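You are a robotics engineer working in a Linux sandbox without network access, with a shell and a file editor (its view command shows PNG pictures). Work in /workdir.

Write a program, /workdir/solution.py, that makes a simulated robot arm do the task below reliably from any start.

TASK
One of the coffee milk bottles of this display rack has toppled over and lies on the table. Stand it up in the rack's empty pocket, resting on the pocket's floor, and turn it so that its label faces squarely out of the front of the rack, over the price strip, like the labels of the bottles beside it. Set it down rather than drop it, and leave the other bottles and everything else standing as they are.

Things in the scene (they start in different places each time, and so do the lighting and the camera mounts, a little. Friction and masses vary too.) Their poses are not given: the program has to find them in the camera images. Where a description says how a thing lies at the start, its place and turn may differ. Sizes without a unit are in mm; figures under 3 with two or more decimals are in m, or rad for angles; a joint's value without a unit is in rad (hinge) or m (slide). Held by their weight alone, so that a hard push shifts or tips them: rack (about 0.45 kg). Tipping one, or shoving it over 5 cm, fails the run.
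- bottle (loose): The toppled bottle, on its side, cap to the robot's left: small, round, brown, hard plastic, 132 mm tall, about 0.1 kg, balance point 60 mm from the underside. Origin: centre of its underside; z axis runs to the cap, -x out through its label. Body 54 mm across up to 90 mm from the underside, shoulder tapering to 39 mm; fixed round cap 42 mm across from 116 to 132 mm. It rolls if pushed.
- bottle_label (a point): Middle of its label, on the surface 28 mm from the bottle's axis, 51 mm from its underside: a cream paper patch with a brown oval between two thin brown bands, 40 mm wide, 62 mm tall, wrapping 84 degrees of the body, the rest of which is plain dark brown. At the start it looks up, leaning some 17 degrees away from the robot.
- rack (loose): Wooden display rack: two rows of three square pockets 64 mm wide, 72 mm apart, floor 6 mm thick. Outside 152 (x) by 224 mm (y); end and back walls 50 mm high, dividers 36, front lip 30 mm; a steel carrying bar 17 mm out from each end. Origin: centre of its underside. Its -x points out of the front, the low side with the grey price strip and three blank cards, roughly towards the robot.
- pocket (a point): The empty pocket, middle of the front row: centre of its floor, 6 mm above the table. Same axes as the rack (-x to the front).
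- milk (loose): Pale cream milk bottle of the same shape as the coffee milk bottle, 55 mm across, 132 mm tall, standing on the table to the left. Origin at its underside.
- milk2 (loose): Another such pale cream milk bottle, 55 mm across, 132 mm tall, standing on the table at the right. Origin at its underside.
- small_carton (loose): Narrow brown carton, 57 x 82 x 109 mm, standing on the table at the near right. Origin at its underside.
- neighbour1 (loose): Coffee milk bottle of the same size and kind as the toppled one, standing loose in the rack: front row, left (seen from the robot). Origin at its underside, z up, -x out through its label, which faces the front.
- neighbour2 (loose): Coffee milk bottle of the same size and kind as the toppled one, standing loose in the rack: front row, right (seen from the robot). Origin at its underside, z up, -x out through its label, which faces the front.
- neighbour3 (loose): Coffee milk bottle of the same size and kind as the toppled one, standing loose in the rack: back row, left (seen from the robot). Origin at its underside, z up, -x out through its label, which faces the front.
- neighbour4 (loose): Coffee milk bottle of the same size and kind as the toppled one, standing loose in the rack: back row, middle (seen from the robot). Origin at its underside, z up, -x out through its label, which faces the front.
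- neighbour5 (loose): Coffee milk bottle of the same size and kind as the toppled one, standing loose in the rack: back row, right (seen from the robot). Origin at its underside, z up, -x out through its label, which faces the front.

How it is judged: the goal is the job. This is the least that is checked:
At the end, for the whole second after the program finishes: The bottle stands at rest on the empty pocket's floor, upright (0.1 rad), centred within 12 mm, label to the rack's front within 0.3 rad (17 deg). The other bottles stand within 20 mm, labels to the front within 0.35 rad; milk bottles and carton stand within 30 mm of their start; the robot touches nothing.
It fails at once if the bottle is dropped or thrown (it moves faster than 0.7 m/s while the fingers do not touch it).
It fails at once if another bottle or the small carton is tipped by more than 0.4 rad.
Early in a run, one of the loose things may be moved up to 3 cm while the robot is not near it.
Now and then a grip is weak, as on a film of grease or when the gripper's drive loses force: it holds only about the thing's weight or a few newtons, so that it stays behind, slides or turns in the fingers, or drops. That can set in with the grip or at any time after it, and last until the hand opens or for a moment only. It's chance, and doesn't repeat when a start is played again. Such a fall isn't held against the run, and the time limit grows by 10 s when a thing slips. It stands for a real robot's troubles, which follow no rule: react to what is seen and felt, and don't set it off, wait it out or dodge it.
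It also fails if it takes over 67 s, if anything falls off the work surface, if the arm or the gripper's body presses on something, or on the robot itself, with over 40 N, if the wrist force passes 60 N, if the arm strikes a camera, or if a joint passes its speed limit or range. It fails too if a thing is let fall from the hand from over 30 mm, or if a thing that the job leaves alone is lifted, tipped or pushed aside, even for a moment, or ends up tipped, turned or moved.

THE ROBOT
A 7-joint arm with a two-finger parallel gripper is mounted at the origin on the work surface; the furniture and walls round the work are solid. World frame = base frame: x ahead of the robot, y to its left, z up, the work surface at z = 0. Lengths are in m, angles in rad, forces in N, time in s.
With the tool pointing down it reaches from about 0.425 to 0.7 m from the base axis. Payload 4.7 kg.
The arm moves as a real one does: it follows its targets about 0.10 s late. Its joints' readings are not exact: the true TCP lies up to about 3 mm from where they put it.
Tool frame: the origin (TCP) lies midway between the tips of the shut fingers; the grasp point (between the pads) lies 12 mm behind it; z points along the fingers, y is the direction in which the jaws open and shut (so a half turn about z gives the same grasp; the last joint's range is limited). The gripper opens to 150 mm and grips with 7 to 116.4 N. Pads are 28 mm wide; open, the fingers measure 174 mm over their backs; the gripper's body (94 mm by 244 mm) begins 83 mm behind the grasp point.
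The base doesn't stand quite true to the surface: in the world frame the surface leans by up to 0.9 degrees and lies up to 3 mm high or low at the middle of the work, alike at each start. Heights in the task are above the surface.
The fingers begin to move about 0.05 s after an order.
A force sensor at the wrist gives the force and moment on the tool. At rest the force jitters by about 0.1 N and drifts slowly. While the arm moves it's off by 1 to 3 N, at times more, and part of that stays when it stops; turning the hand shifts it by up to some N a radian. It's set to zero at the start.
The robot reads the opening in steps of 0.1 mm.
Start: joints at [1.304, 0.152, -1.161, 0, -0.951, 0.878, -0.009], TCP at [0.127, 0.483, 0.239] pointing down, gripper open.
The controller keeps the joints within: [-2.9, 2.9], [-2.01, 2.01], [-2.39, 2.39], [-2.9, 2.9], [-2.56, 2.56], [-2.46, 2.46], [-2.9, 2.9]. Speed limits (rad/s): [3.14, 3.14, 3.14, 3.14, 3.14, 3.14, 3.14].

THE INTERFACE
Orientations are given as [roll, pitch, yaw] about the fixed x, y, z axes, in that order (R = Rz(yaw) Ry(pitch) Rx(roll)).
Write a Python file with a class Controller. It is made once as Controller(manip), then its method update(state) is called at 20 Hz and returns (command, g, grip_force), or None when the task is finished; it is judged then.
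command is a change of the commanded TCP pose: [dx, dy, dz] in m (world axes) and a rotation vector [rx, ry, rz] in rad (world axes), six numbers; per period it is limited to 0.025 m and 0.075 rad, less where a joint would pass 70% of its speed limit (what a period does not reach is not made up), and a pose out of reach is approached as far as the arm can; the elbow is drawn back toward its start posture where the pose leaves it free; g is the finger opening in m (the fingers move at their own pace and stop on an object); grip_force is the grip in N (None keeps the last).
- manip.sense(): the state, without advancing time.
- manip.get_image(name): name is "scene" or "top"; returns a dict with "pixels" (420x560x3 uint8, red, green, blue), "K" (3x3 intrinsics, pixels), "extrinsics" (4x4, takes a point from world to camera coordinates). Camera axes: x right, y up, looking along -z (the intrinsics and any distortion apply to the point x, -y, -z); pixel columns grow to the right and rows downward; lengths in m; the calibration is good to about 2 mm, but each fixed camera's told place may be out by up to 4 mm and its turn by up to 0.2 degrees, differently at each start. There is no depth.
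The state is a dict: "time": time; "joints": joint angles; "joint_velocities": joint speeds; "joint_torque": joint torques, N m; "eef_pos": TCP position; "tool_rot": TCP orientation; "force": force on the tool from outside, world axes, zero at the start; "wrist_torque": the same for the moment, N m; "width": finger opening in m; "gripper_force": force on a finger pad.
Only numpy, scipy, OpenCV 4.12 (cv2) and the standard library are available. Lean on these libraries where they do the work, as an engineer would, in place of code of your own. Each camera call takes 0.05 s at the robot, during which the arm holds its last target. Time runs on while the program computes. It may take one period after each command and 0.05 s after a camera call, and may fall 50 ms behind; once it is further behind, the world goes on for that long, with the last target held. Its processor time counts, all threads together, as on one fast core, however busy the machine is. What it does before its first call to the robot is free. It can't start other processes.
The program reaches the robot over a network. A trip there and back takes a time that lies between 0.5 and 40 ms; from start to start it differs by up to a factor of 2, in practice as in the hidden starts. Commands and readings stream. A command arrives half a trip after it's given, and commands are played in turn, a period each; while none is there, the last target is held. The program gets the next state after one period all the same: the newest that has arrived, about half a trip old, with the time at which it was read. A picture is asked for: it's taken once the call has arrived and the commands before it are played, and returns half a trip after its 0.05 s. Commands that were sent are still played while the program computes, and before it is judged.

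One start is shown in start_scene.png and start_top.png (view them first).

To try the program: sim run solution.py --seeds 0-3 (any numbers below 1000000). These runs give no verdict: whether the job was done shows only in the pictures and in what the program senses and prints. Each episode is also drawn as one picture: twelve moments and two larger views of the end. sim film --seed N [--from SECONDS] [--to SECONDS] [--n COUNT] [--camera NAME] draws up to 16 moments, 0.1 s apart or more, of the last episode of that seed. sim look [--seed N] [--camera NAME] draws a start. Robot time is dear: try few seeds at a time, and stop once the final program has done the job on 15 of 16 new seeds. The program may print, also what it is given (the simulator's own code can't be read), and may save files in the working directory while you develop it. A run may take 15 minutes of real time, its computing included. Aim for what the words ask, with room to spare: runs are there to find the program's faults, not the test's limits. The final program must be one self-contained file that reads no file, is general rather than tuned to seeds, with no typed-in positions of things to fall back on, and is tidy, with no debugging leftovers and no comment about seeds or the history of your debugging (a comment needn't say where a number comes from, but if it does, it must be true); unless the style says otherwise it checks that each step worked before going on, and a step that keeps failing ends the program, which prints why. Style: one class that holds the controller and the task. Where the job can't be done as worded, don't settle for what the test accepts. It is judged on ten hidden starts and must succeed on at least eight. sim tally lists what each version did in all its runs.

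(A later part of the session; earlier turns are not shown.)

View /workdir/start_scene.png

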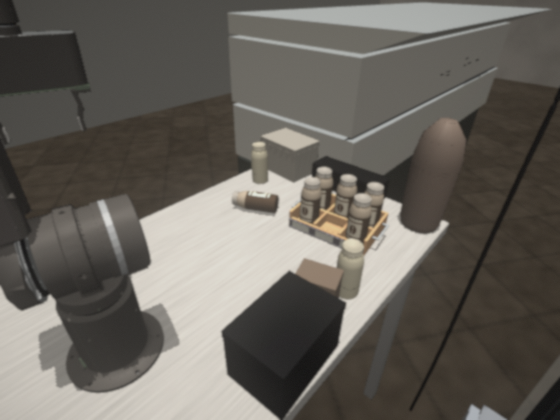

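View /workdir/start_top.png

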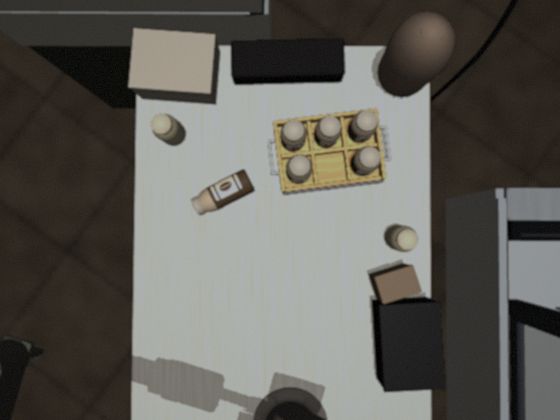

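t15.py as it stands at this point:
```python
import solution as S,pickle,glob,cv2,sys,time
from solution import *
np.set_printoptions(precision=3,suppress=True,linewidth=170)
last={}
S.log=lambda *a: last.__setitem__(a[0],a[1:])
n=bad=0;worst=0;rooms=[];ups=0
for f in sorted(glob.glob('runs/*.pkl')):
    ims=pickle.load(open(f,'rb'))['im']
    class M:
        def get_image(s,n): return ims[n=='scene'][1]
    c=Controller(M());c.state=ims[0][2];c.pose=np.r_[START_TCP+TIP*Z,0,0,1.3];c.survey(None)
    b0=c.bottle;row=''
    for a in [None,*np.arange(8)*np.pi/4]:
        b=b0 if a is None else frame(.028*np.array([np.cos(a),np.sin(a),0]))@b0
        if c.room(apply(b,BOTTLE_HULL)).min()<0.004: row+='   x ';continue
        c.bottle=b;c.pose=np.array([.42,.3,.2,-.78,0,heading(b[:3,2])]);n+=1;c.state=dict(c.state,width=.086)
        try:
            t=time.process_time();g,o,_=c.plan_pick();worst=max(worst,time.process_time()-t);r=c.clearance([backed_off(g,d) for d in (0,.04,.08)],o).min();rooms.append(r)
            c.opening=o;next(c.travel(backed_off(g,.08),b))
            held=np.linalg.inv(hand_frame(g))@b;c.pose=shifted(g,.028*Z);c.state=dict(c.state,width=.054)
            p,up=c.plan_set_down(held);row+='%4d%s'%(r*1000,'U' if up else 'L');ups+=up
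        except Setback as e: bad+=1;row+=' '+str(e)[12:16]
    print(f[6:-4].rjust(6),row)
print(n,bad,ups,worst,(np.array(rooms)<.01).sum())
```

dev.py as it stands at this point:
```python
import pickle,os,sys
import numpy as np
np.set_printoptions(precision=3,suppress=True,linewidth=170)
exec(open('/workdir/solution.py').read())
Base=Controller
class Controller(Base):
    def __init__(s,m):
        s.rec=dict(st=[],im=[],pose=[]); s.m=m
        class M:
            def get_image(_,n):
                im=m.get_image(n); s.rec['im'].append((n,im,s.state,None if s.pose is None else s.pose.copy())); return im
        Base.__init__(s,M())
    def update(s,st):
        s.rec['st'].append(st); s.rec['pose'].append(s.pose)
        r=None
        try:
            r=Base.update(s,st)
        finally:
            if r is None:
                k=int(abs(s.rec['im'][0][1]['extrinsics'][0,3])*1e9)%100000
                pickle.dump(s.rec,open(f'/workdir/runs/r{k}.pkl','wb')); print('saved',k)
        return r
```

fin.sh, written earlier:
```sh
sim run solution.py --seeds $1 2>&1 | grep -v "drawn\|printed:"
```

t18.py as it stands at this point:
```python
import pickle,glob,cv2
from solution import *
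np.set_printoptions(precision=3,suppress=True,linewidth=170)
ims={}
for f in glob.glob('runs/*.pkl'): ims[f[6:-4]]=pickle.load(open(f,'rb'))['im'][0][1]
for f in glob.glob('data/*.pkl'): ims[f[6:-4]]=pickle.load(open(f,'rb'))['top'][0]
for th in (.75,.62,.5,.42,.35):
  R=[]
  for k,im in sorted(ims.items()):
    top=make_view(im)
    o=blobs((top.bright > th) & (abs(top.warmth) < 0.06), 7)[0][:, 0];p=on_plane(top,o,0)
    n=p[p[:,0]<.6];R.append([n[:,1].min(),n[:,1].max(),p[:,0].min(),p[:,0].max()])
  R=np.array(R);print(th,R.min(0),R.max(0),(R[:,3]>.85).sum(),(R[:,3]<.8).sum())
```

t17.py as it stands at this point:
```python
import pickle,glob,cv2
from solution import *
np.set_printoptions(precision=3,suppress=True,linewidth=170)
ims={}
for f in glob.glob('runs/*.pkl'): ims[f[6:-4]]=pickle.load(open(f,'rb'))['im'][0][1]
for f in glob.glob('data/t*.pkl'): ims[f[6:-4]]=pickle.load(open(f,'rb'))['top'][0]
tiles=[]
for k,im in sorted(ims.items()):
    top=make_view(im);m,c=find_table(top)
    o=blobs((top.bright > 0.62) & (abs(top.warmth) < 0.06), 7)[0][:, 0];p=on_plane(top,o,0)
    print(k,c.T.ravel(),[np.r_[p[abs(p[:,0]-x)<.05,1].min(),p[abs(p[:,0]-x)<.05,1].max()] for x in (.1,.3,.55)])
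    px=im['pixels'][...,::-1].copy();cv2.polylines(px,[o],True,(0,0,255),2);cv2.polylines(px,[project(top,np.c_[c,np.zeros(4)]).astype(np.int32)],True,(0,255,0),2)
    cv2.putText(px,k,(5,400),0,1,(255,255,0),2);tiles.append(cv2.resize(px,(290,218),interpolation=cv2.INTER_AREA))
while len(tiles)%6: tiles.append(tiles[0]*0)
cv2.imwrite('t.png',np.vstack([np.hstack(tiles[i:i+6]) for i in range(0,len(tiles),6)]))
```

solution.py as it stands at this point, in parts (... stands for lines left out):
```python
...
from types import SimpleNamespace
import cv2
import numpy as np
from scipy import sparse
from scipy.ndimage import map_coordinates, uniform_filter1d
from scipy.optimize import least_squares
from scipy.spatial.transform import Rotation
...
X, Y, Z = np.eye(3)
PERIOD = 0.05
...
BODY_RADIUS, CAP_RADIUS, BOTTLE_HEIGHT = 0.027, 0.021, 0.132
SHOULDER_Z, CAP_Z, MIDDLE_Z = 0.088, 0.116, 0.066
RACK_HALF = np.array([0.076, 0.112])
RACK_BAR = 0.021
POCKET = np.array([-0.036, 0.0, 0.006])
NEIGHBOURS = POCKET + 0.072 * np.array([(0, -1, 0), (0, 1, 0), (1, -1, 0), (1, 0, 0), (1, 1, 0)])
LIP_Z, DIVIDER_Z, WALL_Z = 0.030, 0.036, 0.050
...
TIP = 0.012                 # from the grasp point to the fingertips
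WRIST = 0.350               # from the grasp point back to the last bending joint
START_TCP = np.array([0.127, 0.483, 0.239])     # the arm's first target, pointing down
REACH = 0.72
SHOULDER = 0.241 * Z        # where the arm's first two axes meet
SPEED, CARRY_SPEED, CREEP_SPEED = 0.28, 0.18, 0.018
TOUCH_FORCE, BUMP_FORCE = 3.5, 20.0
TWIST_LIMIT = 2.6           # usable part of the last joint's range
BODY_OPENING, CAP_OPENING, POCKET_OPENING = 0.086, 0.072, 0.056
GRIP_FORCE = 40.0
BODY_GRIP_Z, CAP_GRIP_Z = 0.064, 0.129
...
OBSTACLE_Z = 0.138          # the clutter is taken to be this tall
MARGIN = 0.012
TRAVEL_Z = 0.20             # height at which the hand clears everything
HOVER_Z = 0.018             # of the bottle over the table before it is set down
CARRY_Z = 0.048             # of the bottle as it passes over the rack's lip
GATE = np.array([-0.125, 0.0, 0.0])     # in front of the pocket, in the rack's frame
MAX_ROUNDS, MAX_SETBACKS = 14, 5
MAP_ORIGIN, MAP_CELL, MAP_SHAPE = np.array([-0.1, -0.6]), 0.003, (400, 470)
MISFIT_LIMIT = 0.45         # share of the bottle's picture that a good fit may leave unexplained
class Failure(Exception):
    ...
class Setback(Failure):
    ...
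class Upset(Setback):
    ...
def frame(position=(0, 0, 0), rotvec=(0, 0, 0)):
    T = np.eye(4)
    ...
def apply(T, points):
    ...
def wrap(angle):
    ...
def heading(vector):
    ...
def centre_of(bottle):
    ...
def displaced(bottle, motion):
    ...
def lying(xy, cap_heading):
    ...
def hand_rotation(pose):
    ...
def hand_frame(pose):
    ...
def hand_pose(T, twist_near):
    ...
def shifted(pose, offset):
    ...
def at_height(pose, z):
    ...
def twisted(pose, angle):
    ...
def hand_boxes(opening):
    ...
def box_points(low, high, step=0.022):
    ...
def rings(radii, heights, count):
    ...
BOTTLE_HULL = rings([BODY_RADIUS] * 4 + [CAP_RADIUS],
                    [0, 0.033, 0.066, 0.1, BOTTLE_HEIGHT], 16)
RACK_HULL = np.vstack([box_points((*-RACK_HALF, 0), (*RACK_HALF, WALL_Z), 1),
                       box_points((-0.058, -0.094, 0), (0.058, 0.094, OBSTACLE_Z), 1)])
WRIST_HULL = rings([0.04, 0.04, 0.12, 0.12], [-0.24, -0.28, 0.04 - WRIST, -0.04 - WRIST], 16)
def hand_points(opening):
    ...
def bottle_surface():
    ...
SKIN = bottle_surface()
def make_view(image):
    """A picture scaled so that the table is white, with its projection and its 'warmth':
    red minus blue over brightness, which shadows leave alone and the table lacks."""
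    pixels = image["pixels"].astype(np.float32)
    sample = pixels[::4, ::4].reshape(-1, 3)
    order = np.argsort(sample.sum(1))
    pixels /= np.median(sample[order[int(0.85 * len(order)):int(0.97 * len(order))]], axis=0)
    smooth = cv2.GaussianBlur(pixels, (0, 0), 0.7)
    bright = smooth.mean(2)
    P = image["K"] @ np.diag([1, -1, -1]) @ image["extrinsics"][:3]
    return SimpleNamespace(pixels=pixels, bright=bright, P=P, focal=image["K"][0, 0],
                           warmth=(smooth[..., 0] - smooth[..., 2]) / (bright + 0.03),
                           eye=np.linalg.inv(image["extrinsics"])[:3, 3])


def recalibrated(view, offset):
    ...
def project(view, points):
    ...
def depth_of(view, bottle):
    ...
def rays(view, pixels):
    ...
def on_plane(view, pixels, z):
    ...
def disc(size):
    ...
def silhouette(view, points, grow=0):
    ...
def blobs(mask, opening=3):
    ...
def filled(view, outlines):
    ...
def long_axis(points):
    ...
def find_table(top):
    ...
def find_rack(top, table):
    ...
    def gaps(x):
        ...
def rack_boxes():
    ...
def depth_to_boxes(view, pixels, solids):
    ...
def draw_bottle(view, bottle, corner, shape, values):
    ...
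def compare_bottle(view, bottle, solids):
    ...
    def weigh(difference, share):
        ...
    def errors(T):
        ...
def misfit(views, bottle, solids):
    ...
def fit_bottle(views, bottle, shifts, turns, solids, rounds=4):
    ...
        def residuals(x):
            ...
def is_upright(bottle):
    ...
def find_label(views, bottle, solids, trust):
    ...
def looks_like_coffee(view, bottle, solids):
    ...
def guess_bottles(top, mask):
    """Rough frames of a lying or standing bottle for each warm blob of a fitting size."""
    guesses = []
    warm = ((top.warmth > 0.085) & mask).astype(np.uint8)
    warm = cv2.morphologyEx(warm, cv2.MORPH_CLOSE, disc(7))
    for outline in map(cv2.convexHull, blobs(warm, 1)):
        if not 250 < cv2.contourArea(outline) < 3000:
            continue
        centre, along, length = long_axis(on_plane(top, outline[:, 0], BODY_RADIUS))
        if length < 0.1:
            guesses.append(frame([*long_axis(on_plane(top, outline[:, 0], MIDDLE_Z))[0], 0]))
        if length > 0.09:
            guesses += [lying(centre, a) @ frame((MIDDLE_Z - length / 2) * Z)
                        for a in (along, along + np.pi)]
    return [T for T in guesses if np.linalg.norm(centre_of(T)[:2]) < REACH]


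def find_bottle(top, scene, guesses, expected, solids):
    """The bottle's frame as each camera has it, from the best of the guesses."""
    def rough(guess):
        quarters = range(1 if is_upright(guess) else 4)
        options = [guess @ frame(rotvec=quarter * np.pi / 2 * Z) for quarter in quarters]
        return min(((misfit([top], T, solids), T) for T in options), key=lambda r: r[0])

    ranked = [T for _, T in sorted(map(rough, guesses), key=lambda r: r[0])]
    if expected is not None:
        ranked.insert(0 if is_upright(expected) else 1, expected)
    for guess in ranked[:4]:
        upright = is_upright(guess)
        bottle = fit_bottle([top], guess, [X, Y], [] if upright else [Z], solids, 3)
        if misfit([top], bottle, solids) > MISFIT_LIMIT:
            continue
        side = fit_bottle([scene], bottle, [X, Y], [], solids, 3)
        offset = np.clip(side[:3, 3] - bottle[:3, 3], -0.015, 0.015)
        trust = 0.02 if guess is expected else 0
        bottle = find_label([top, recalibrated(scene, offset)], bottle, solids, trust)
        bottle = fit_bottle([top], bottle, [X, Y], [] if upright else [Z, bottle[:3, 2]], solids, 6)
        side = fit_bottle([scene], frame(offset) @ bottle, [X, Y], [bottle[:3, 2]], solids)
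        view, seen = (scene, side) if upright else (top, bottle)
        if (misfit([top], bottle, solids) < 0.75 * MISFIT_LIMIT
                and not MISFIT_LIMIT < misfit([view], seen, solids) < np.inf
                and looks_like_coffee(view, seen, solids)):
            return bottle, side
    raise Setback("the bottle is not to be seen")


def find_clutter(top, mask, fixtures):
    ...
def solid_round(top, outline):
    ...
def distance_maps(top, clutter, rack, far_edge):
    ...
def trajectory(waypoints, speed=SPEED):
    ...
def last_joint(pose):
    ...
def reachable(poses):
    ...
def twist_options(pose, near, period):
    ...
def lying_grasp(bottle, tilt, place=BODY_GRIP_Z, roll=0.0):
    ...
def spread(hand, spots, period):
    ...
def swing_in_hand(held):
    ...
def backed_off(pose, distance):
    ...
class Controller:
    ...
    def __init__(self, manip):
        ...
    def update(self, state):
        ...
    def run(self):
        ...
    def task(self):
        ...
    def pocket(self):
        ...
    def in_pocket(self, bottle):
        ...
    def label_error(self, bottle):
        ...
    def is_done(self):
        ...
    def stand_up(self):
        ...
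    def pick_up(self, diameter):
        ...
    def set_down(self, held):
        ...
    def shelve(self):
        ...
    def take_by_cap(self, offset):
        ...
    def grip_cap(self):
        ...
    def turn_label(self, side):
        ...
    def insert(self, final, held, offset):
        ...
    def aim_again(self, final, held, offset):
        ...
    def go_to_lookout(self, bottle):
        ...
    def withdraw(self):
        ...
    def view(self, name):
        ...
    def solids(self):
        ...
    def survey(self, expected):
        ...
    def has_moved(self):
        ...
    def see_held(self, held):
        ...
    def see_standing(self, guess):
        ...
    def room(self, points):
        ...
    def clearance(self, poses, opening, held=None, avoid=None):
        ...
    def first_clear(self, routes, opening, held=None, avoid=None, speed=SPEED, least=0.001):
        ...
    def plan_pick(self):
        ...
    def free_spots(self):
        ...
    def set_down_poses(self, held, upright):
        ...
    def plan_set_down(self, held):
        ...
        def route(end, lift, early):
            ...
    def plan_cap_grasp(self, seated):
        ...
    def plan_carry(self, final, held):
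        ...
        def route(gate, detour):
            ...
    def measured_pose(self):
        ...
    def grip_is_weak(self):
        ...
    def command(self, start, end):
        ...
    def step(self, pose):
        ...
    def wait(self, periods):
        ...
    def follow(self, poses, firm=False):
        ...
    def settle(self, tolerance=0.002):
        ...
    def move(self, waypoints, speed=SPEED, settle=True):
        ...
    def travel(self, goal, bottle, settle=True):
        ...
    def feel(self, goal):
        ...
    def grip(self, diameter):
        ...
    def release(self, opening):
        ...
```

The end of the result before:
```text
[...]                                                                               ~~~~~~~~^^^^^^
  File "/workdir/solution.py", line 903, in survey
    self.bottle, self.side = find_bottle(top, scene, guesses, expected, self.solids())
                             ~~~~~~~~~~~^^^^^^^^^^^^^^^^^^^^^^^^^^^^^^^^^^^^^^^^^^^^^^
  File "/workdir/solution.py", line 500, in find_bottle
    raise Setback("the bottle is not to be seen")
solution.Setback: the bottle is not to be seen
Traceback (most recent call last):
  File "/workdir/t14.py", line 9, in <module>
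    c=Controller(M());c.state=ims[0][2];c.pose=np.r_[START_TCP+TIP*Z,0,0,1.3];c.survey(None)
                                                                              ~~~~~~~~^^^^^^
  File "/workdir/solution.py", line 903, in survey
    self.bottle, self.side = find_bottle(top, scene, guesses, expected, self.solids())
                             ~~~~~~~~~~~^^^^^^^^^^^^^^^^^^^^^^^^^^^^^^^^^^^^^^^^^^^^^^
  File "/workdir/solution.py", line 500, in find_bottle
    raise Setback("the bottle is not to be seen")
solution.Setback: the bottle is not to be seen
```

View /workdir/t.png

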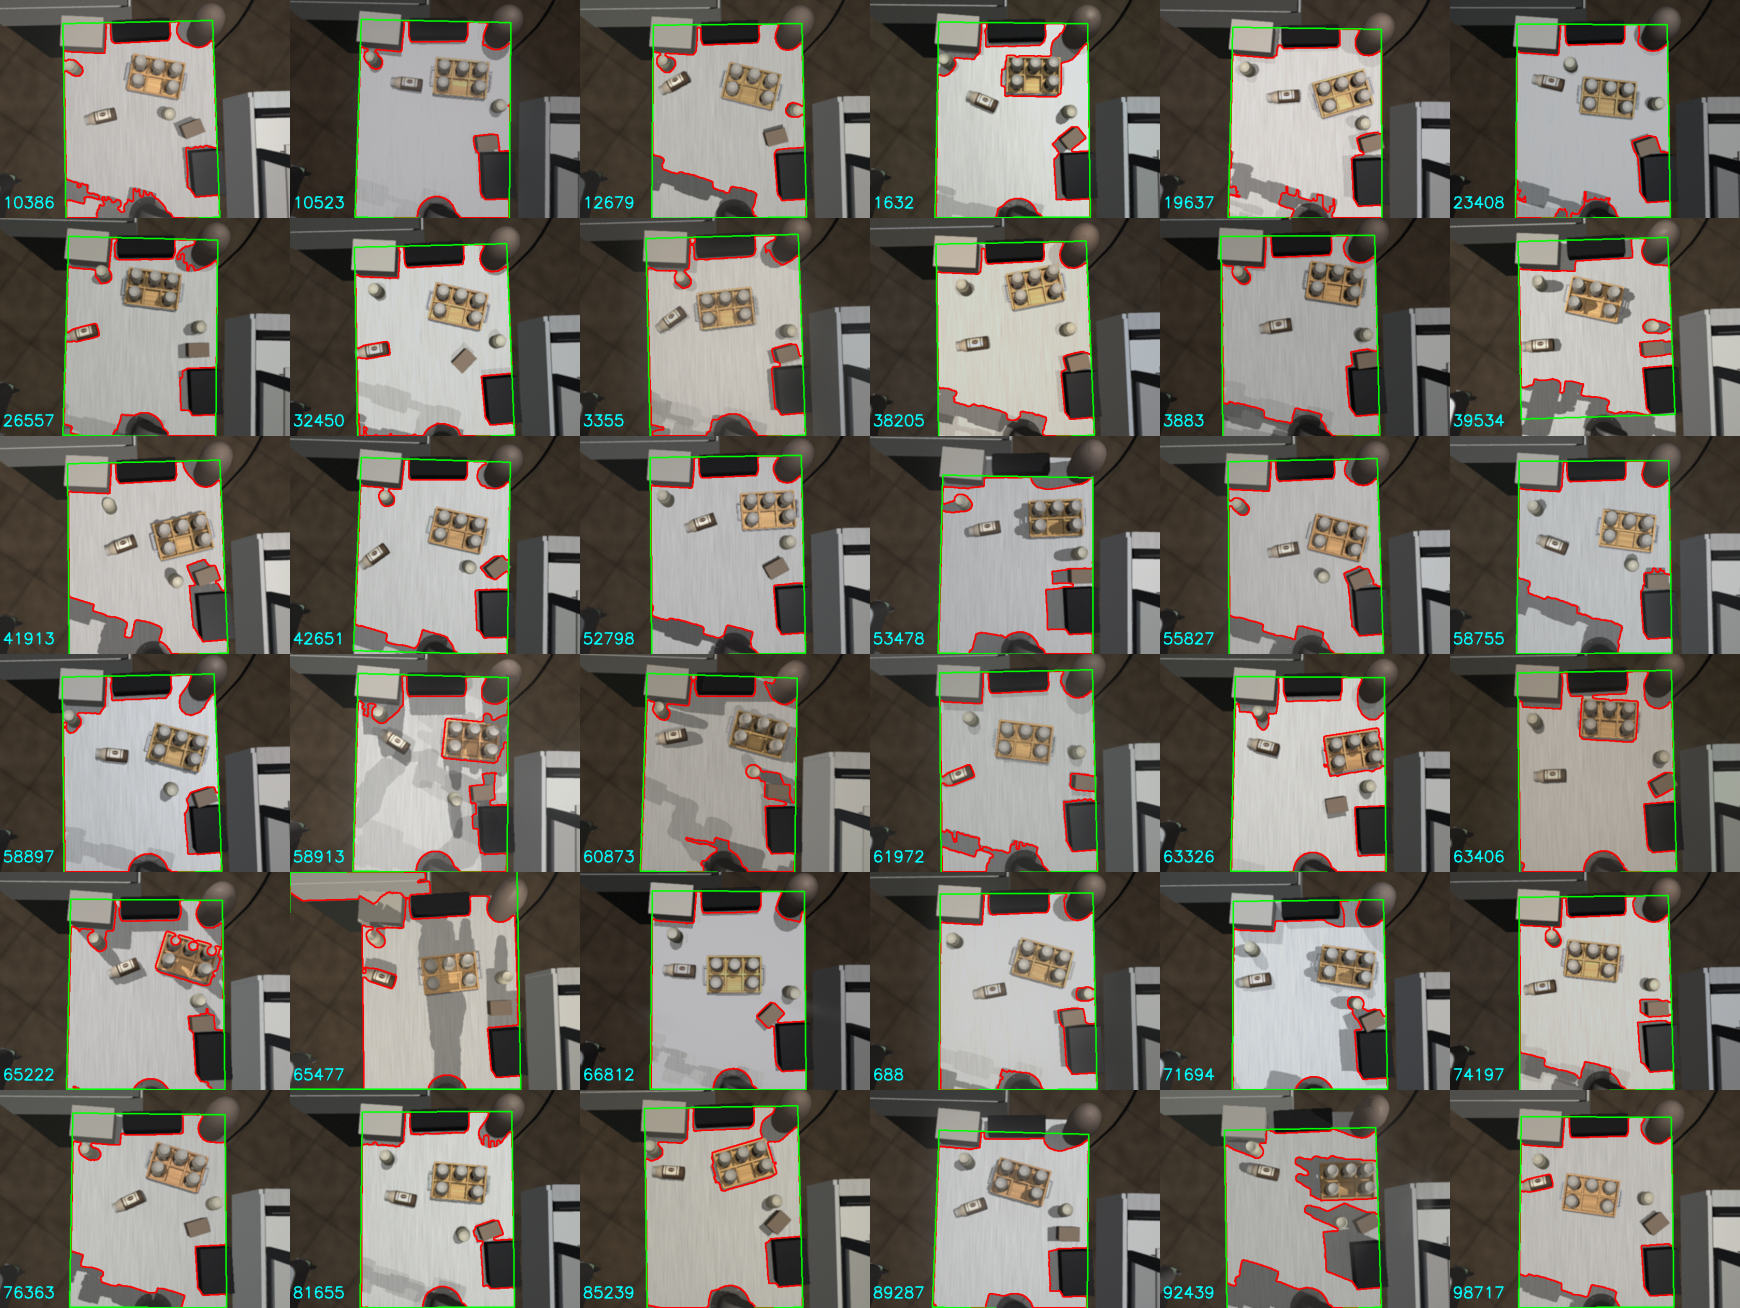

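```bash
cd /workdir && cat > t19.py <<'E'
import pickle,cv2
from solution import *
np.set_printoptions(precision=3,suppress=True,linewidth=170)
ims=pickle.load(open('runs/r98717.pkl','rb'))['im'];top=make_view(ims[0][1]);m,c=find_table(top);print(c)
w=((top.warmth>.085)&m);px=ims[0][1]['pixels'][...,::-1].copy();p0=px.copy();px[w]=(0,0,255)
cv2.imwrite('t.png',np.hstack([cv2.resize(p[60:260,100:300],None,fx=3,fy=3,interpolation=0) for p in (p0,px)]))
for g in guess_bottles(top,m): print(centre_of(g),is_upright(g))
E
python t19.py
```

View /workdir/t.png

```text
[[ 0.021 -0.304]
 [ 0.827 -0.304]
 [ 0.827  0.345]
 [ 0.021  0.345]]
[ 0.374 -0.217  0.066] True
[ 0.361 -0.209  0.027] False
[ 0.385 -0.24   0.027] False
[0.56  0.275 0.027] False
[0.56  0.274 0.027] False
[0.622 0.249 0.066] True
[ 0.474 -0.178  0.066] True
```

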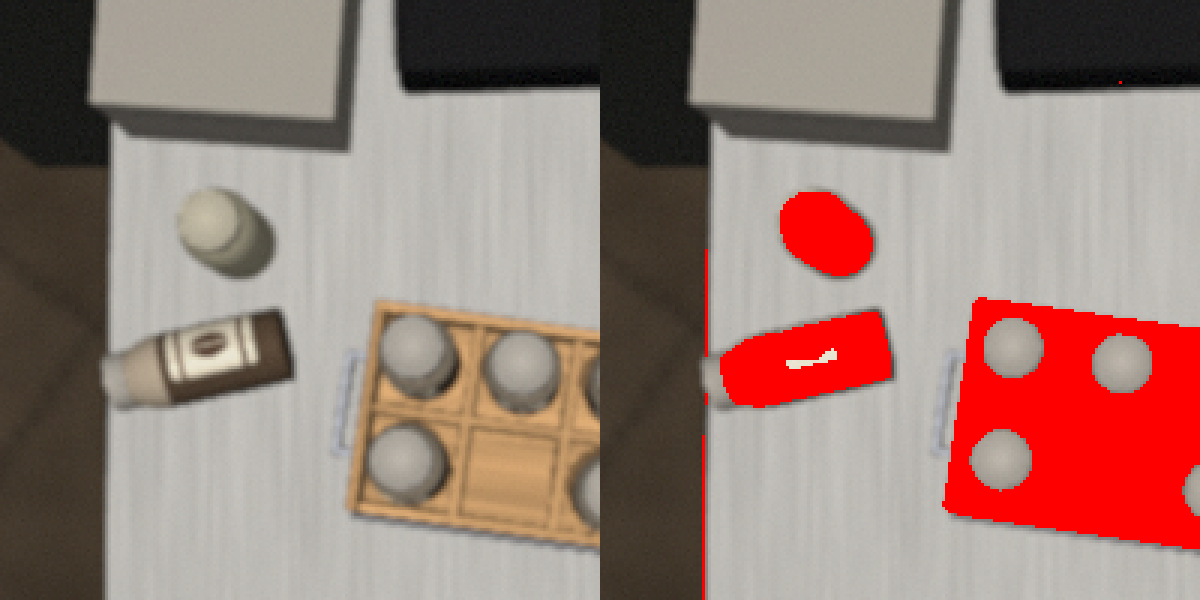

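```bash
cd /workdir && cat > p8.py <<'E'
s=open('solution.py').read()
def rep(a,b):
    global s
    assert s.count(a)==1,(s.count(a),a)
    s=s.replace(a,b)
rep("[[0, -1]]\n","[[0, -1]] + (0.006, -0.006)     # keeps the floor out\n")
rep('''    """A picture scaled so that the table is white, with its projection and its 'warmth':
    red minus blue over brightness, which shadows leave alone and the table lacks."""''',
'''    """A picture scaled so that the table is white, with its projection, its 'warmth' (red
    minus blue over brightness, which shadows leave alone and the table lacks) and its
    'redness' (the same with green for blue, which the milk bottles lack as well)."""''')
rep('''                           eye=np.linalg.inv(image''','''                           redness=(smooth[..., 0] - smooth[..., 1]) / (bright + 0.03),
                           eye=np.linalg.inv(image''')
rep('''for each warm blob of a fitting size."""
    guesses = []
    warm = ((top.warmth > 0.085) & mask).astype(np.uint8)
    warm = cv2.morphologyEx(warm, cv2.MORPH_CLOSE, disc(7))
    for outline in map(cv2.convexHull, blobs(warm, 1)):
''','''for each warm or red blob of its size."""
    guesses, outlines = [], []
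    for tinted in (top.warmth > 0.085, top.redness > 0.05):
        tinted = cv2.morphologyEx((tinted & mask).astype(np.uint8), cv2.MORPH_CLOSE, disc(7))
        outlines += blobs(tinted, 1)
    for outline in map(cv2.convexHull, outlines):
''')
open('solution.py','w').write(s)
E
python p8.py; awk 'length>100' solution.py; cat > t20.py <<'E'
import pickle,glob,cv2,time
import solution as S
from solution import *
np.set_printoptions(precision=3,suppress=True,linewidth=170)
ims={}
for f in glob.glob('runs/*.pkl'): r=pickle.load(open(f,'rb'))['im'];ims[f[6:-4]]=(r[0][1],r[1][1],r[0][2])
for f in glob.glob('data/t*.pkl'): d=pickle.load(open(f,'rb'));ims[f[6:-4]]=(d['top'][0],d['scene'][0],d['st'])
gb=S.guess_bottles;tiles=[]
for k,(t,s,st) in sorted(ims.items()):
    class M:
        def get_image(_,n): return t if n=='top' else s
    out=[]
    for kill in (None,'warmth','redness'):
        S.guess_bottles=lambda top,m: gb(SimpleNamespace(**{**vars(top),**({kill:top.warmth*0} if kill else {})}),m)
        c=Controller(M());c.state=st;c.pose=np.r_[START_TCP+TIP*Z,0,0,1.3];t0=time.process_time()
        try:c.survey(None);out.append(np.r_[centre_of(c.bottle)[:2],heading(c.bottle[:3,2]),time.process_time()-t0])
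        except Setback as e: out.append('FAIL')
    print(k,*out)
    px=t['pixels'][...,::-1].copy();px[(make_view(t).redness>.05)&c.table]=(0,0,255);tiles.append(cv2.resize(px[20:330,120:430],(250,250)))
while len(tiles)%6: tiles.append(tiles[0]*0)
cv2.imwrite('t.png',np.vstack([np.hstack(tiles[i:i+6]) for i in range(0,len(tiles),6)]))
E
python t20.py
```

View /workdir/t.png

```text
10386 [0.423 0.192 1.771 0.78 ] [0.423 0.192 1.771 0.629] [0.423 0.192 1.771 0.65 ]
10523 [0.553 0.138 1.475 0.693] [0.553 0.138 1.477 0.581] [0.553 0.138 1.475 0.623]
12679 [0.568 0.252 2.074 0.835] [0.568 0.252 2.074 0.691] [0.568 0.252 2.074 0.664]
1632 [0.494 0.155 1.173 0.829] [0.494 0.155 1.173 0.642] [0.494 0.155 1.173 0.67 ]
19637 [0.526 0.117 1.657 0.714] [0.526 0.117 1.657 0.612] [0.526 0.117 1.657 0.595]
23408 [0.577 0.215 1.348 0.793] [0.577 0.215 1.348 0.626] [0.577 0.215 1.348 0.642]
26557 [0.414 0.269 1.845 0.821] [0.414 0.269 1.845 0.718] [0.414 0.269 1.845 0.612]
32450 [0.387 0.275 1.715 0.604] [0.387 0.275 1.715 0.524] [0.387 0.275 1.715 0.53 ]
3355 [0.476 0.241 2.169 0.855] [0.476 0.241 2.169 0.694] [0.476 0.241 2.169 0.691]
38205 [0.396 0.195 1.678 0.775] [0.396 0.195 1.678 0.654] [0.396 0.195 1.678 0.632]
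3883 [0.449 0.122 1.71  0.778] [0.449 0.122 1.71  0.583] [0.449 0.122 1.71  0.655]
39534 [0.382 0.266 1.61  0.707] [0.382 0.266 1.61  0.574] [0.382 0.266 1.61  0.591]
41913 [0.47  0.128 1.889 0.808] [0.47  0.128 1.889 0.675] [0.47  0.128 1.889 0.713]
42651 [0.402 0.273 2.229 0.882] [0.402 0.273 2.23  0.678] [0.402 0.273 2.229 0.726]
52798 [0.541 0.128 1.889 0.807] [0.541 0.128 1.889 0.668] [0.541 0.128 1.889 0.661]
53478 [0.506 0.155 1.753 0.746] [0.506 0.155 1.753 0.642] [0.506 0.155 1.753 0.567]
55827 [0.441 0.115 1.732 0.743] [0.441 0.115 1.731 0.638] [0.441 0.115 1.732 0.6  ]
58755 [0.466 0.2   1.223 0.723] [0.466 0.2   1.223 0.623] [0.466 0.2   1.223 0.602]
58897 [0.492 0.144 1.45  0.662] [0.492 0.144 1.45  0.549] [0.492 0.144 1.45  0.552]
58913 [0.536 0.181 1.023 0.763] [0.536 0.181 1.023 0.612] [0.536 0.181 1.023 0.598]
60873 [0.554 0.231 1.785 0.69 ] [0.554 0.231 1.785 0.566] [0.554 0.231 1.785 0.574]
61972 [0.393 0.273 1.926 0.738] [0.393 0.272 1.927 0.608] [0.393 0.273 1.926 0.607]
63326 [0.527 0.217 1.334 0.6  ] [0.527 0.217 1.334 0.527] [0.527 0.217 1.334 0.501]
63406 [0.392 0.214 1.59  0.672] [0.392 0.214 1.59  0.508] [0.392 0.214 1.59  0.53 ]
65222 [0.522 0.117 1.964 0.723] [0.522 0.117 1.964 0.607] [0.522 0.117 1.964 0.613]
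65477 [0.493 0.267 1.228 0.651] [0.493 0.267 1.228 0.549] [0.493 0.267 1.228 0.564]
66812 [0.485 0.229 1.519 0.609] [0.485 0.229 1.517 0.606] [0.485 0.229 1.519 0.523]
688 [0.412 0.135 1.75  0.709] [0.412 0.135 1.75  0.58 ] [0.412 0.135 1.75  0.562]
71694 [0.483 0.246 1.705 0.683] [0.483 0.246 1.705 0.568] [0.483 0.246 1.705 0.538]
74197 [0.434 0.253 1.7   0.738] [0.434 0.253 1.7   0.629] [0.434 0.253 1.7   0.52 ]
76363 [0.456 0.107 2.001 0.81 ] [0.456 0.107 2.001 0.676] [0.456 0.107 2.001 0.623]
81655 [0.453 0.173 1.376 0.72 ] [0.453 0.173 1.376 0.605] [0.453 0.173 1.376 0.538]
85239 [0.553 0.249 1.491 0.501] [0.553 0.249 1.491 0.464] [0.553 0.249 1.491 0.47 ]
89287 [0.438 0.199 1.927 0.68 ] [0.438 0.199 1.927 0.545] [0.438 0.199 1.927 0.57 ]
92439 [0.572 0.177 1.341 0.695] [0.572 0.177 1.341 0.578] [0.572 0.177 1.341 0.597]
98717 [0.534 0.275 1.8   0.687] [0.534 0.275 1.8   0.554] [0.534 0.275 1.8   0.549]
```

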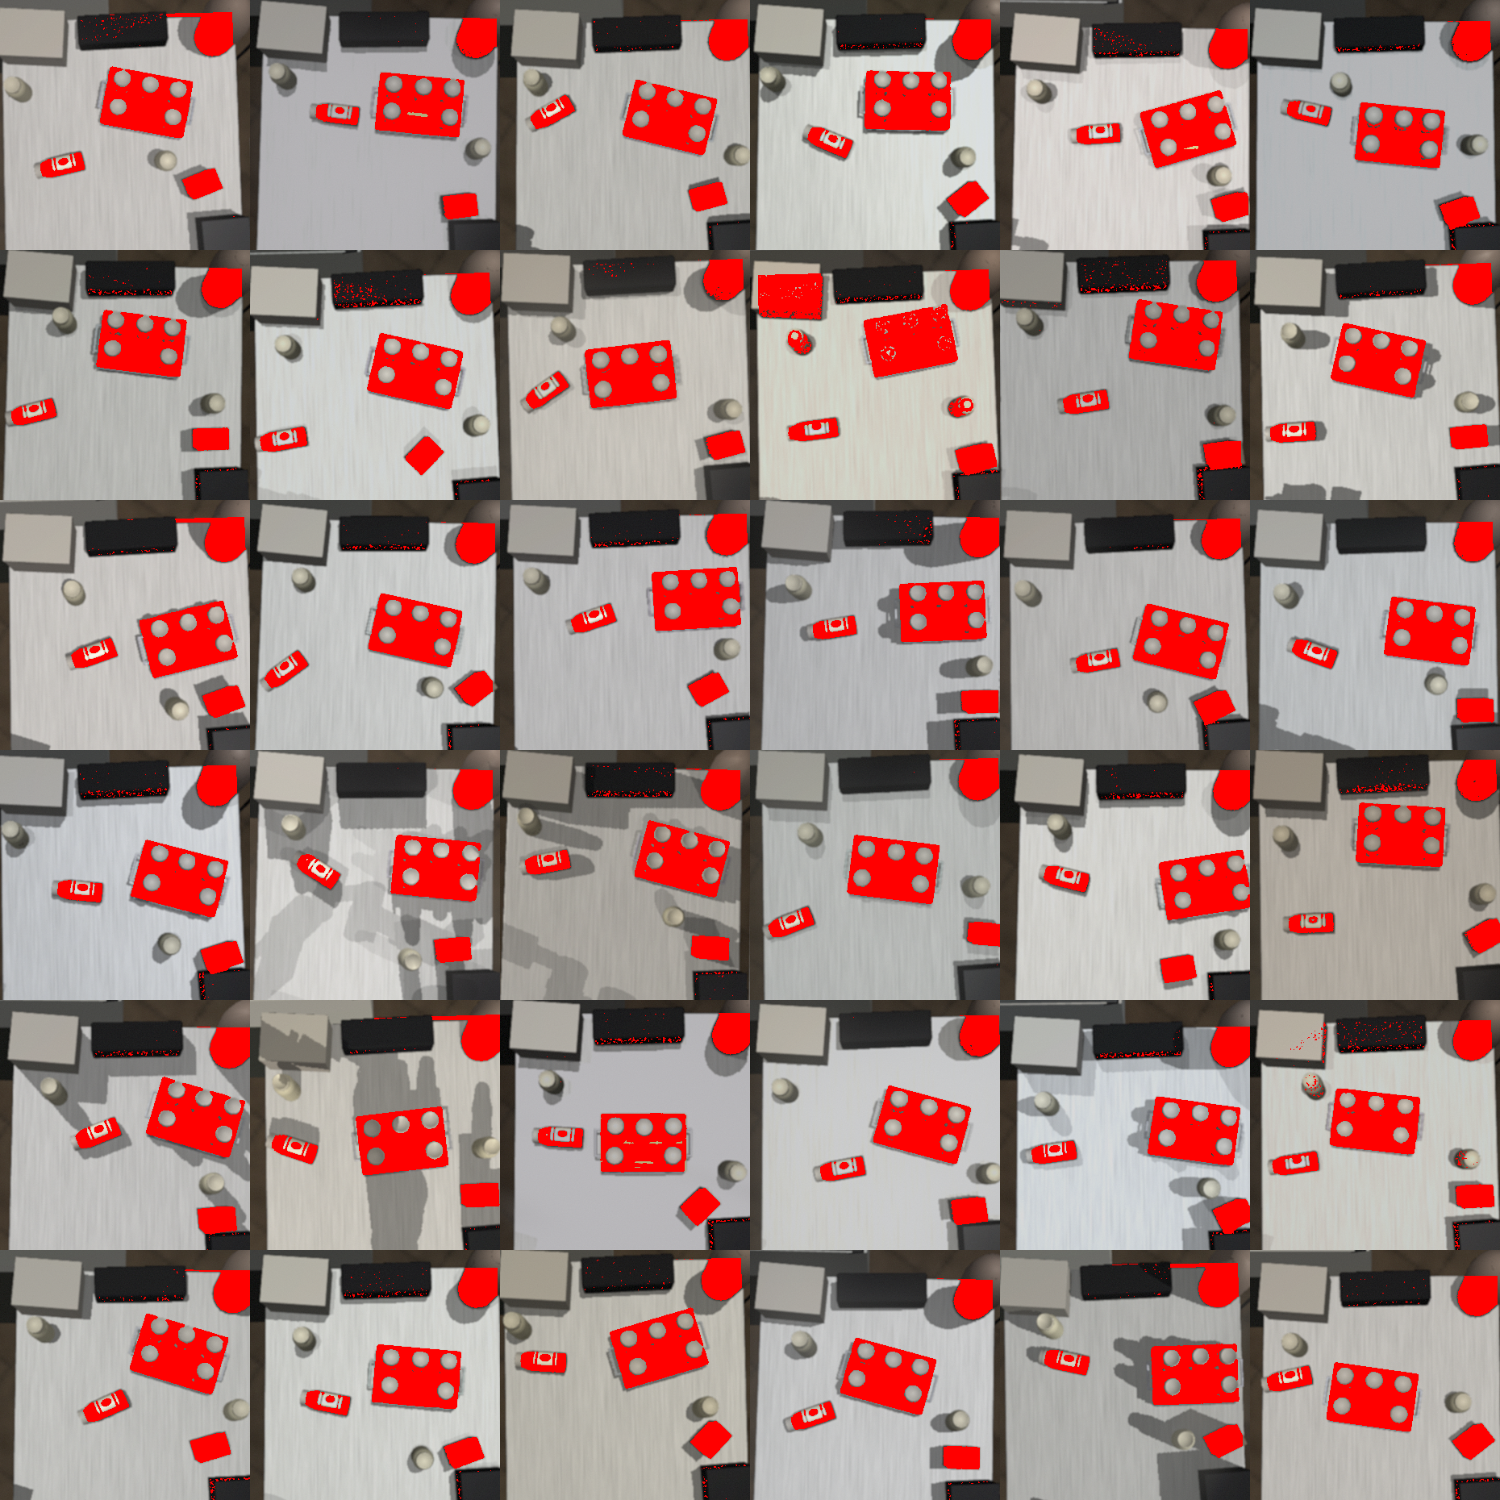

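```bash
cd /workdir && sed -i 's/top.redness > 0.05)/top.redness > 0.06)/; s/for guess in ranked\[:4\]:/for guess in ranked[:6]:/' solution.py && cat > t21.py <<'E'
import pickle,glob,time,importlib
import numpy as np, solution as N, solution_v4 as O
O.log=lambda *a:None
n=0;tm=0
for f in sorted(glob.glob('runs/*.pkl')):
    ims=pickle.load(open(f,'rb'))['im'];res=[]
    for S in (O,N):
        class M:
            def get_image(s,n): s.i+=1; return ims[s.i-1][1]
        m=M();c=S.Controller(m);r=[]
        for i in [i for i,x in enumerate(ims[:-1]) if x[0]=='top' and ims[i+1][0]=='scene' and (i==0 or ims[i-1][2]['time']!=x[2]['time'])]:
            m.i=i;c.state=ims[i][2];c.pose=ims[i][3];t=time.process_time()
            try:c.survey(None);r.append(np.r_[S.centre_of(c.bottle),c.bottle[:2,0]*.03])
            except S.Setback as e: r.append(np.full(5,9.))
            if S is N: tm=max(tm,time.process_time()-t)
        res.append(np.array(r))
    n+=len(res[0]);d=abs(res[0]-res[1]).max(1)
    if d.max()>.002 or res[1].max()>5: print(f,d.round(3),(res[0][:,0]>5)*1,(res[1][:,0]>5)*1)
print(n,tm)
E
python t21.py; python t15.py | tail -1
```

```text
187 0.8331395910000197
310 0 190 0.5763795350000009 0
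```

```bash
cd /workdir && md5sum solution.py && bash fin.sh 111 && bash fin.sh 200-203
```

```text
585bf31c238ca91954c2c9c3a552863b  solution.py
seed 111: ran (36.88 s, 3.02 s of it while the program computed)
  peaks (forces smoothed over 0.04 s; joint_speed as a share of its limit): {'wrist_N': 14.55, 'joint_speed': 0.53}
    Done: the bottle stands in the pocket, label to the front.
1 run
seed 200: ran (34.11 s, 2.81 s of it while the program computed)
  peaks (forces smoothed over 0.04 s; joint_speed as a share of its limit): {'wrist_N': 13.16, 'joint_speed': 0.49}
    Done: the bottle stands in the pocket, label to the front.
seed 201: ran (60.5 s, 4.89 s of it while the program computed)
  peaks (forces smoothed over 0.04 s; joint_speed as a share of its limit): {'wrist_N': 13.3, 'joint_speed': 0.44}
    The grip on the cap gives at 36.7 s; taking a new one.
    The grip on the cap gives at 38.5 s; taking a new one.
    The grip on the cap gives at 40.6 s; taking a new one.
    Setback at 41.8 s: the grip on the cap keeps giving.
    Done: the bottle stands in the pocket, label to the front.
seed 202: ran (43.66 s, 3.15 s of it while the program computed)
  peaks (forces smoothed over 0.04 s; joint_speed as a share of its limit): {'wrist_N': 7.47, 'joint_speed': 0.48}
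    Done: the bottle stands in the pocket, label to the front.
seed 203: ran (31.97 s, 2.38 s of it while the program computed)
  peaks (forces smoothed over 0.04 s; joint_speed as a share of its limit): {'wrist_N': 8.59, 'joint_speed': 0.44}
    Done: the bottle stands in the pocket, label to the front.
4 run
```

```bash
cd /workdir && sim film --seed 201 --from 34 --to 42 --n 12; cp pics/$(ls -t pics | head -1) t.png; sim run dev.py --seeds 201 | tail -8
```

View /workdir/t.png

```text
picture: /workdir/pics/part_4_201.png
seed 201: ran (49.35 s, 4.11 s of it while the program computed)
  peaks (forces smoothed over 0.04 s; joint_speed as a share of its limit): {'wrist_N': 13.87, 'joint_speed': 0.44}
  printed:
    Done: the bottle stands in the pocket, label to the front.
    saved 56187
seed 201 drawn, picture: /workdir/pics/film_83_201.png
1 run
```

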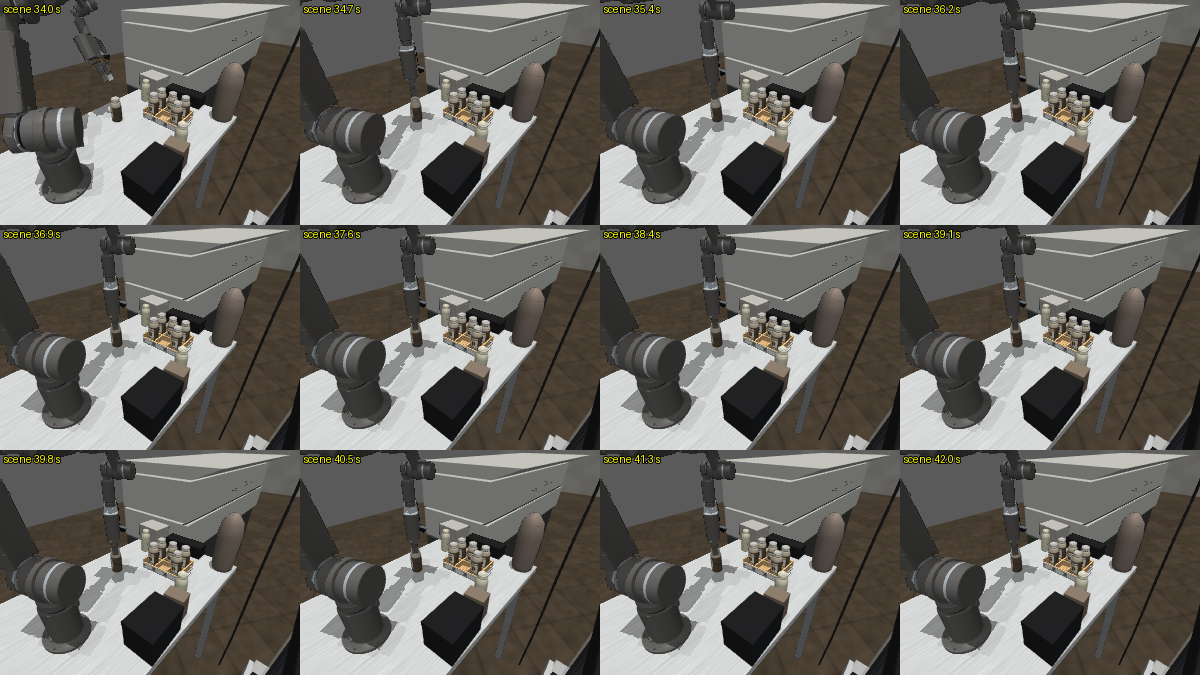

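```bash
cd /workdir && bash fin.sh 204-209
```

```text
seed 204: ran (49.48 s, 4.07 s of it while the program computed)
  peaks (forces smoothed over 0.04 s; joint_speed as a share of its limit): {'wrist_N': 14.16, 'joint_speed': 0.44}
    The grip on the body gives at 11.8 s; taking a new one.
    Done: the bottle stands in the pocket, label to the front.
seed 205: ran (33.16 s, 2.2 s of it while the program computed)
  peaks (forces smoothed over 0.04 s; joint_speed as a share of its limit): {'wrist_N': 8.23, 'joint_speed': 0.45}
    Done: the bottle stands in the pocket, label to the front.
seed 206: ran (44.83 s, 3.23 s of it while the program computed)
  peaks (forces smoothed over 0.04 s; joint_speed as a share of its limit): {'wrist_N': 13.14, 'joint_speed': 0.45}
    Setback at 9.9 s: the grip has lost its force.
    The grip on the body gives at 19.4 s; taking a new one.
    Done: the bottle stands in the pocket, label to the front.
seed 207: ran (43.54 s, 3.19 s of it while the program computed)
  peaks (forces smoothed over 0.04 s; joint_speed as a share of its limit): {'wrist_N': 12.71, 'joint_speed': 0.5}
    Done: the bottle stands in the pocket, label to the front.
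seed 208: ran (48.84 s, 3.38 s of it while the program computed)
  peaks (forces smoothed over 0.04 s; joint_speed as a share of its limit): {'wrist_N': 11.85, 'joint_speed': 0.47}
    The grip on the body gives at 12.4 s; taking a new one.
    Done: the bottle stands in the pocket, label to the front.
seed 209: ran (33.67 s, 2.71 s of it while the program computed)
  peaks (forces smoothed over 0.04 s; joint_speed as a share of its limit): {'wrist_N': 13.68, 'joint_speed': 0.48}
    Done: the bottle stands in the pocket, label to the front.
6 run
```

```bash
cd /workdir && bash fin.sh 210-215; md5sum solution.py; sim tally | tail -5; python - <<'E'
import cv2,glob,numpy as np,os
t=[]
for s in range(200,216):
    f=sorted(glob.glob(f'pics/film_*_{s}.png'),key=os.path.getmtime)[0]
    im=cv2.imread(f);c=cv2.resize(im[830:1030,850:1080],(400,348),interpolation=cv2.INTER_CUBIC);cv2.putText(c,str(s),(5,25),0,.8,(0,255,255),2);t.append(c)
cv2.imwrite('t.png',np.vstack([np.hstack(t[i:i+4]) for i in range(0,16,4)]))
E
```

View /workdir/t.png

```text
seed 210: ran (56.88 s, 3.95 s of it while the program computed)
  peaks (forces smoothed over 0.04 s; joint_speed as a share of its limit): {'wrist_N': 12.65, 'joint_speed': 0.47}
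    Setback at 25.6 s: the grip has lost its force.
    Done: the bottle stands in the pocket, label to the front.
seed 211: ran (31.58 s, 2.1 s of it while the program computed)
  peaks (forces smoothed over 0.04 s; joint_speed as a share of its limit): {'wrist_N': 9.08, 'joint_speed': 0.48}
    Done: the bottle stands in the pocket, label to the front.
seed 212: ran (35.08 s, 2.96 s of it while the program computed)
  peaks (forces smoothed over 0.04 s; joint_speed as a share of its limit): {'wrist_N': 13.57, 'joint_speed': 0.49}
    Done: the bottle stands in the pocket, label to the front.
seed 213: ran (51.16 s, 3.64 s of it while the program computed)
  peaks (forces smoothed over 0.04 s; joint_speed as a share of its limit): {'wrist_N': 15.36, 'joint_speed': 0.42}
    Done: the bottle stands in the pocket, label to the front.
seed 214: ran (33.57 s, 2.23 s of it while the program computed)
  peaks (forces smoothed over 0.04 s; joint_speed as a share of its limit): {'wrist_N': 10.41, 'joint_speed': 0.45}
    Done: the bottle stands in the pocket, label to the front.
seed 215: ran (33.48 s, 2.24 s of it while the program computed)
  peaks (forces smoothed over 0.04 s; joint_speed as a share of its limit): {'wrist_N': 13.59, 'joint_speed': 0.49}
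    Done: the bottle stands in the pocket, label to the front.
6 run
585bf31c238ca91954c2c9c3a552863b  solution.py
version 10, f_gate.py: 1 runs, on seeds 17; peak wrist force 7 N, highest fall 19 mm, largest shift of a thing to be left alone 2 mm
version 11, f_rim.py: 2 runs, on seeds 18-19; peak wrist force 15 N, highest fall 0 mm, largest shift of a thing to be left alone 3 mm
version 12, f_spin2.py: 1 runs, on seeds 20; peak wrist force 12 N, highest fall 17 mm, largest shift of a thing to be left alone 0 mm
version 13, solution.py: 12 runs, on seeds 100-111; peak wrist force 16 N, highest fall 0 mm, largest shift of a thing to be left alone 2 mm
version 14, solution.py as it stands: 17 runs, on seeds 111,200-215; peak wrist force 15 N, highest fall 0 mm, largest shift of a thing to be left alone 2 mm
```

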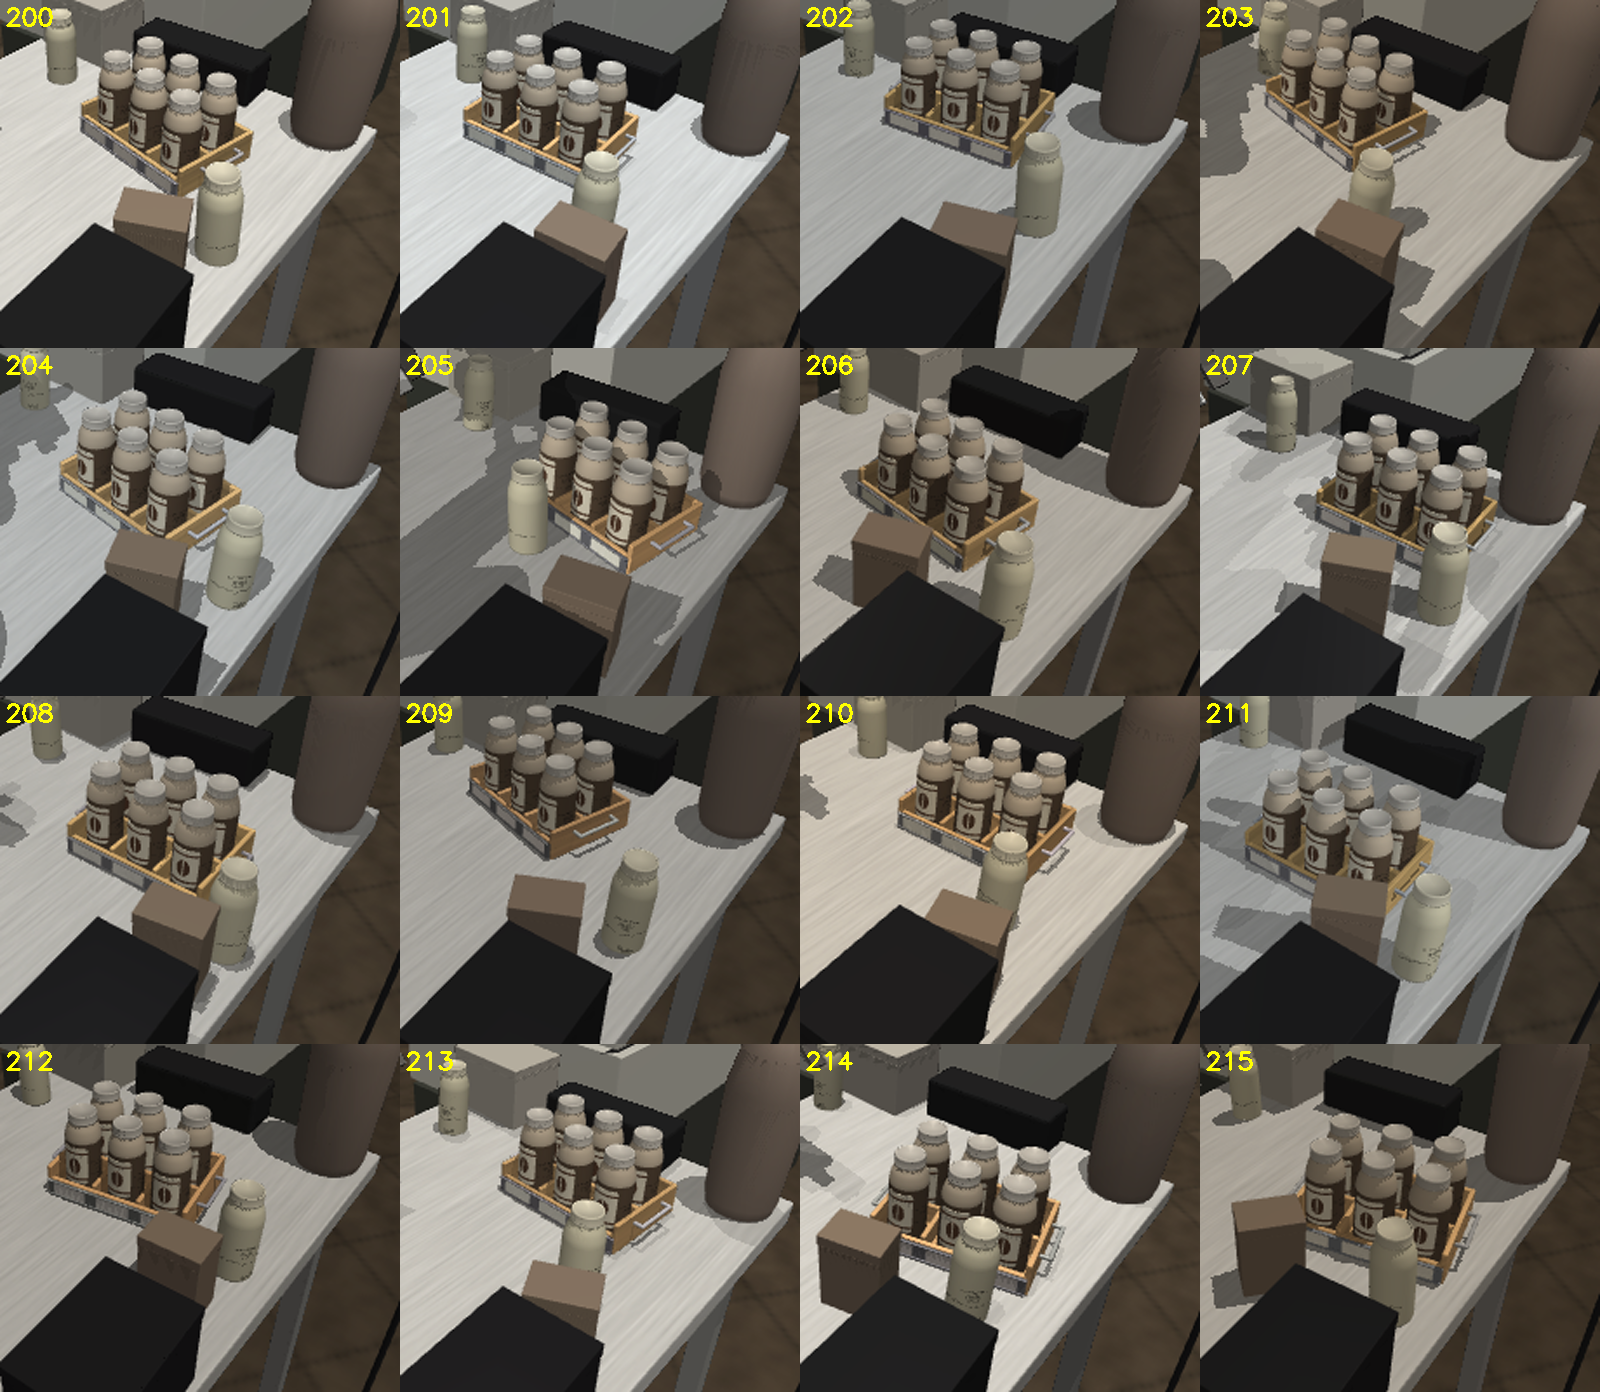

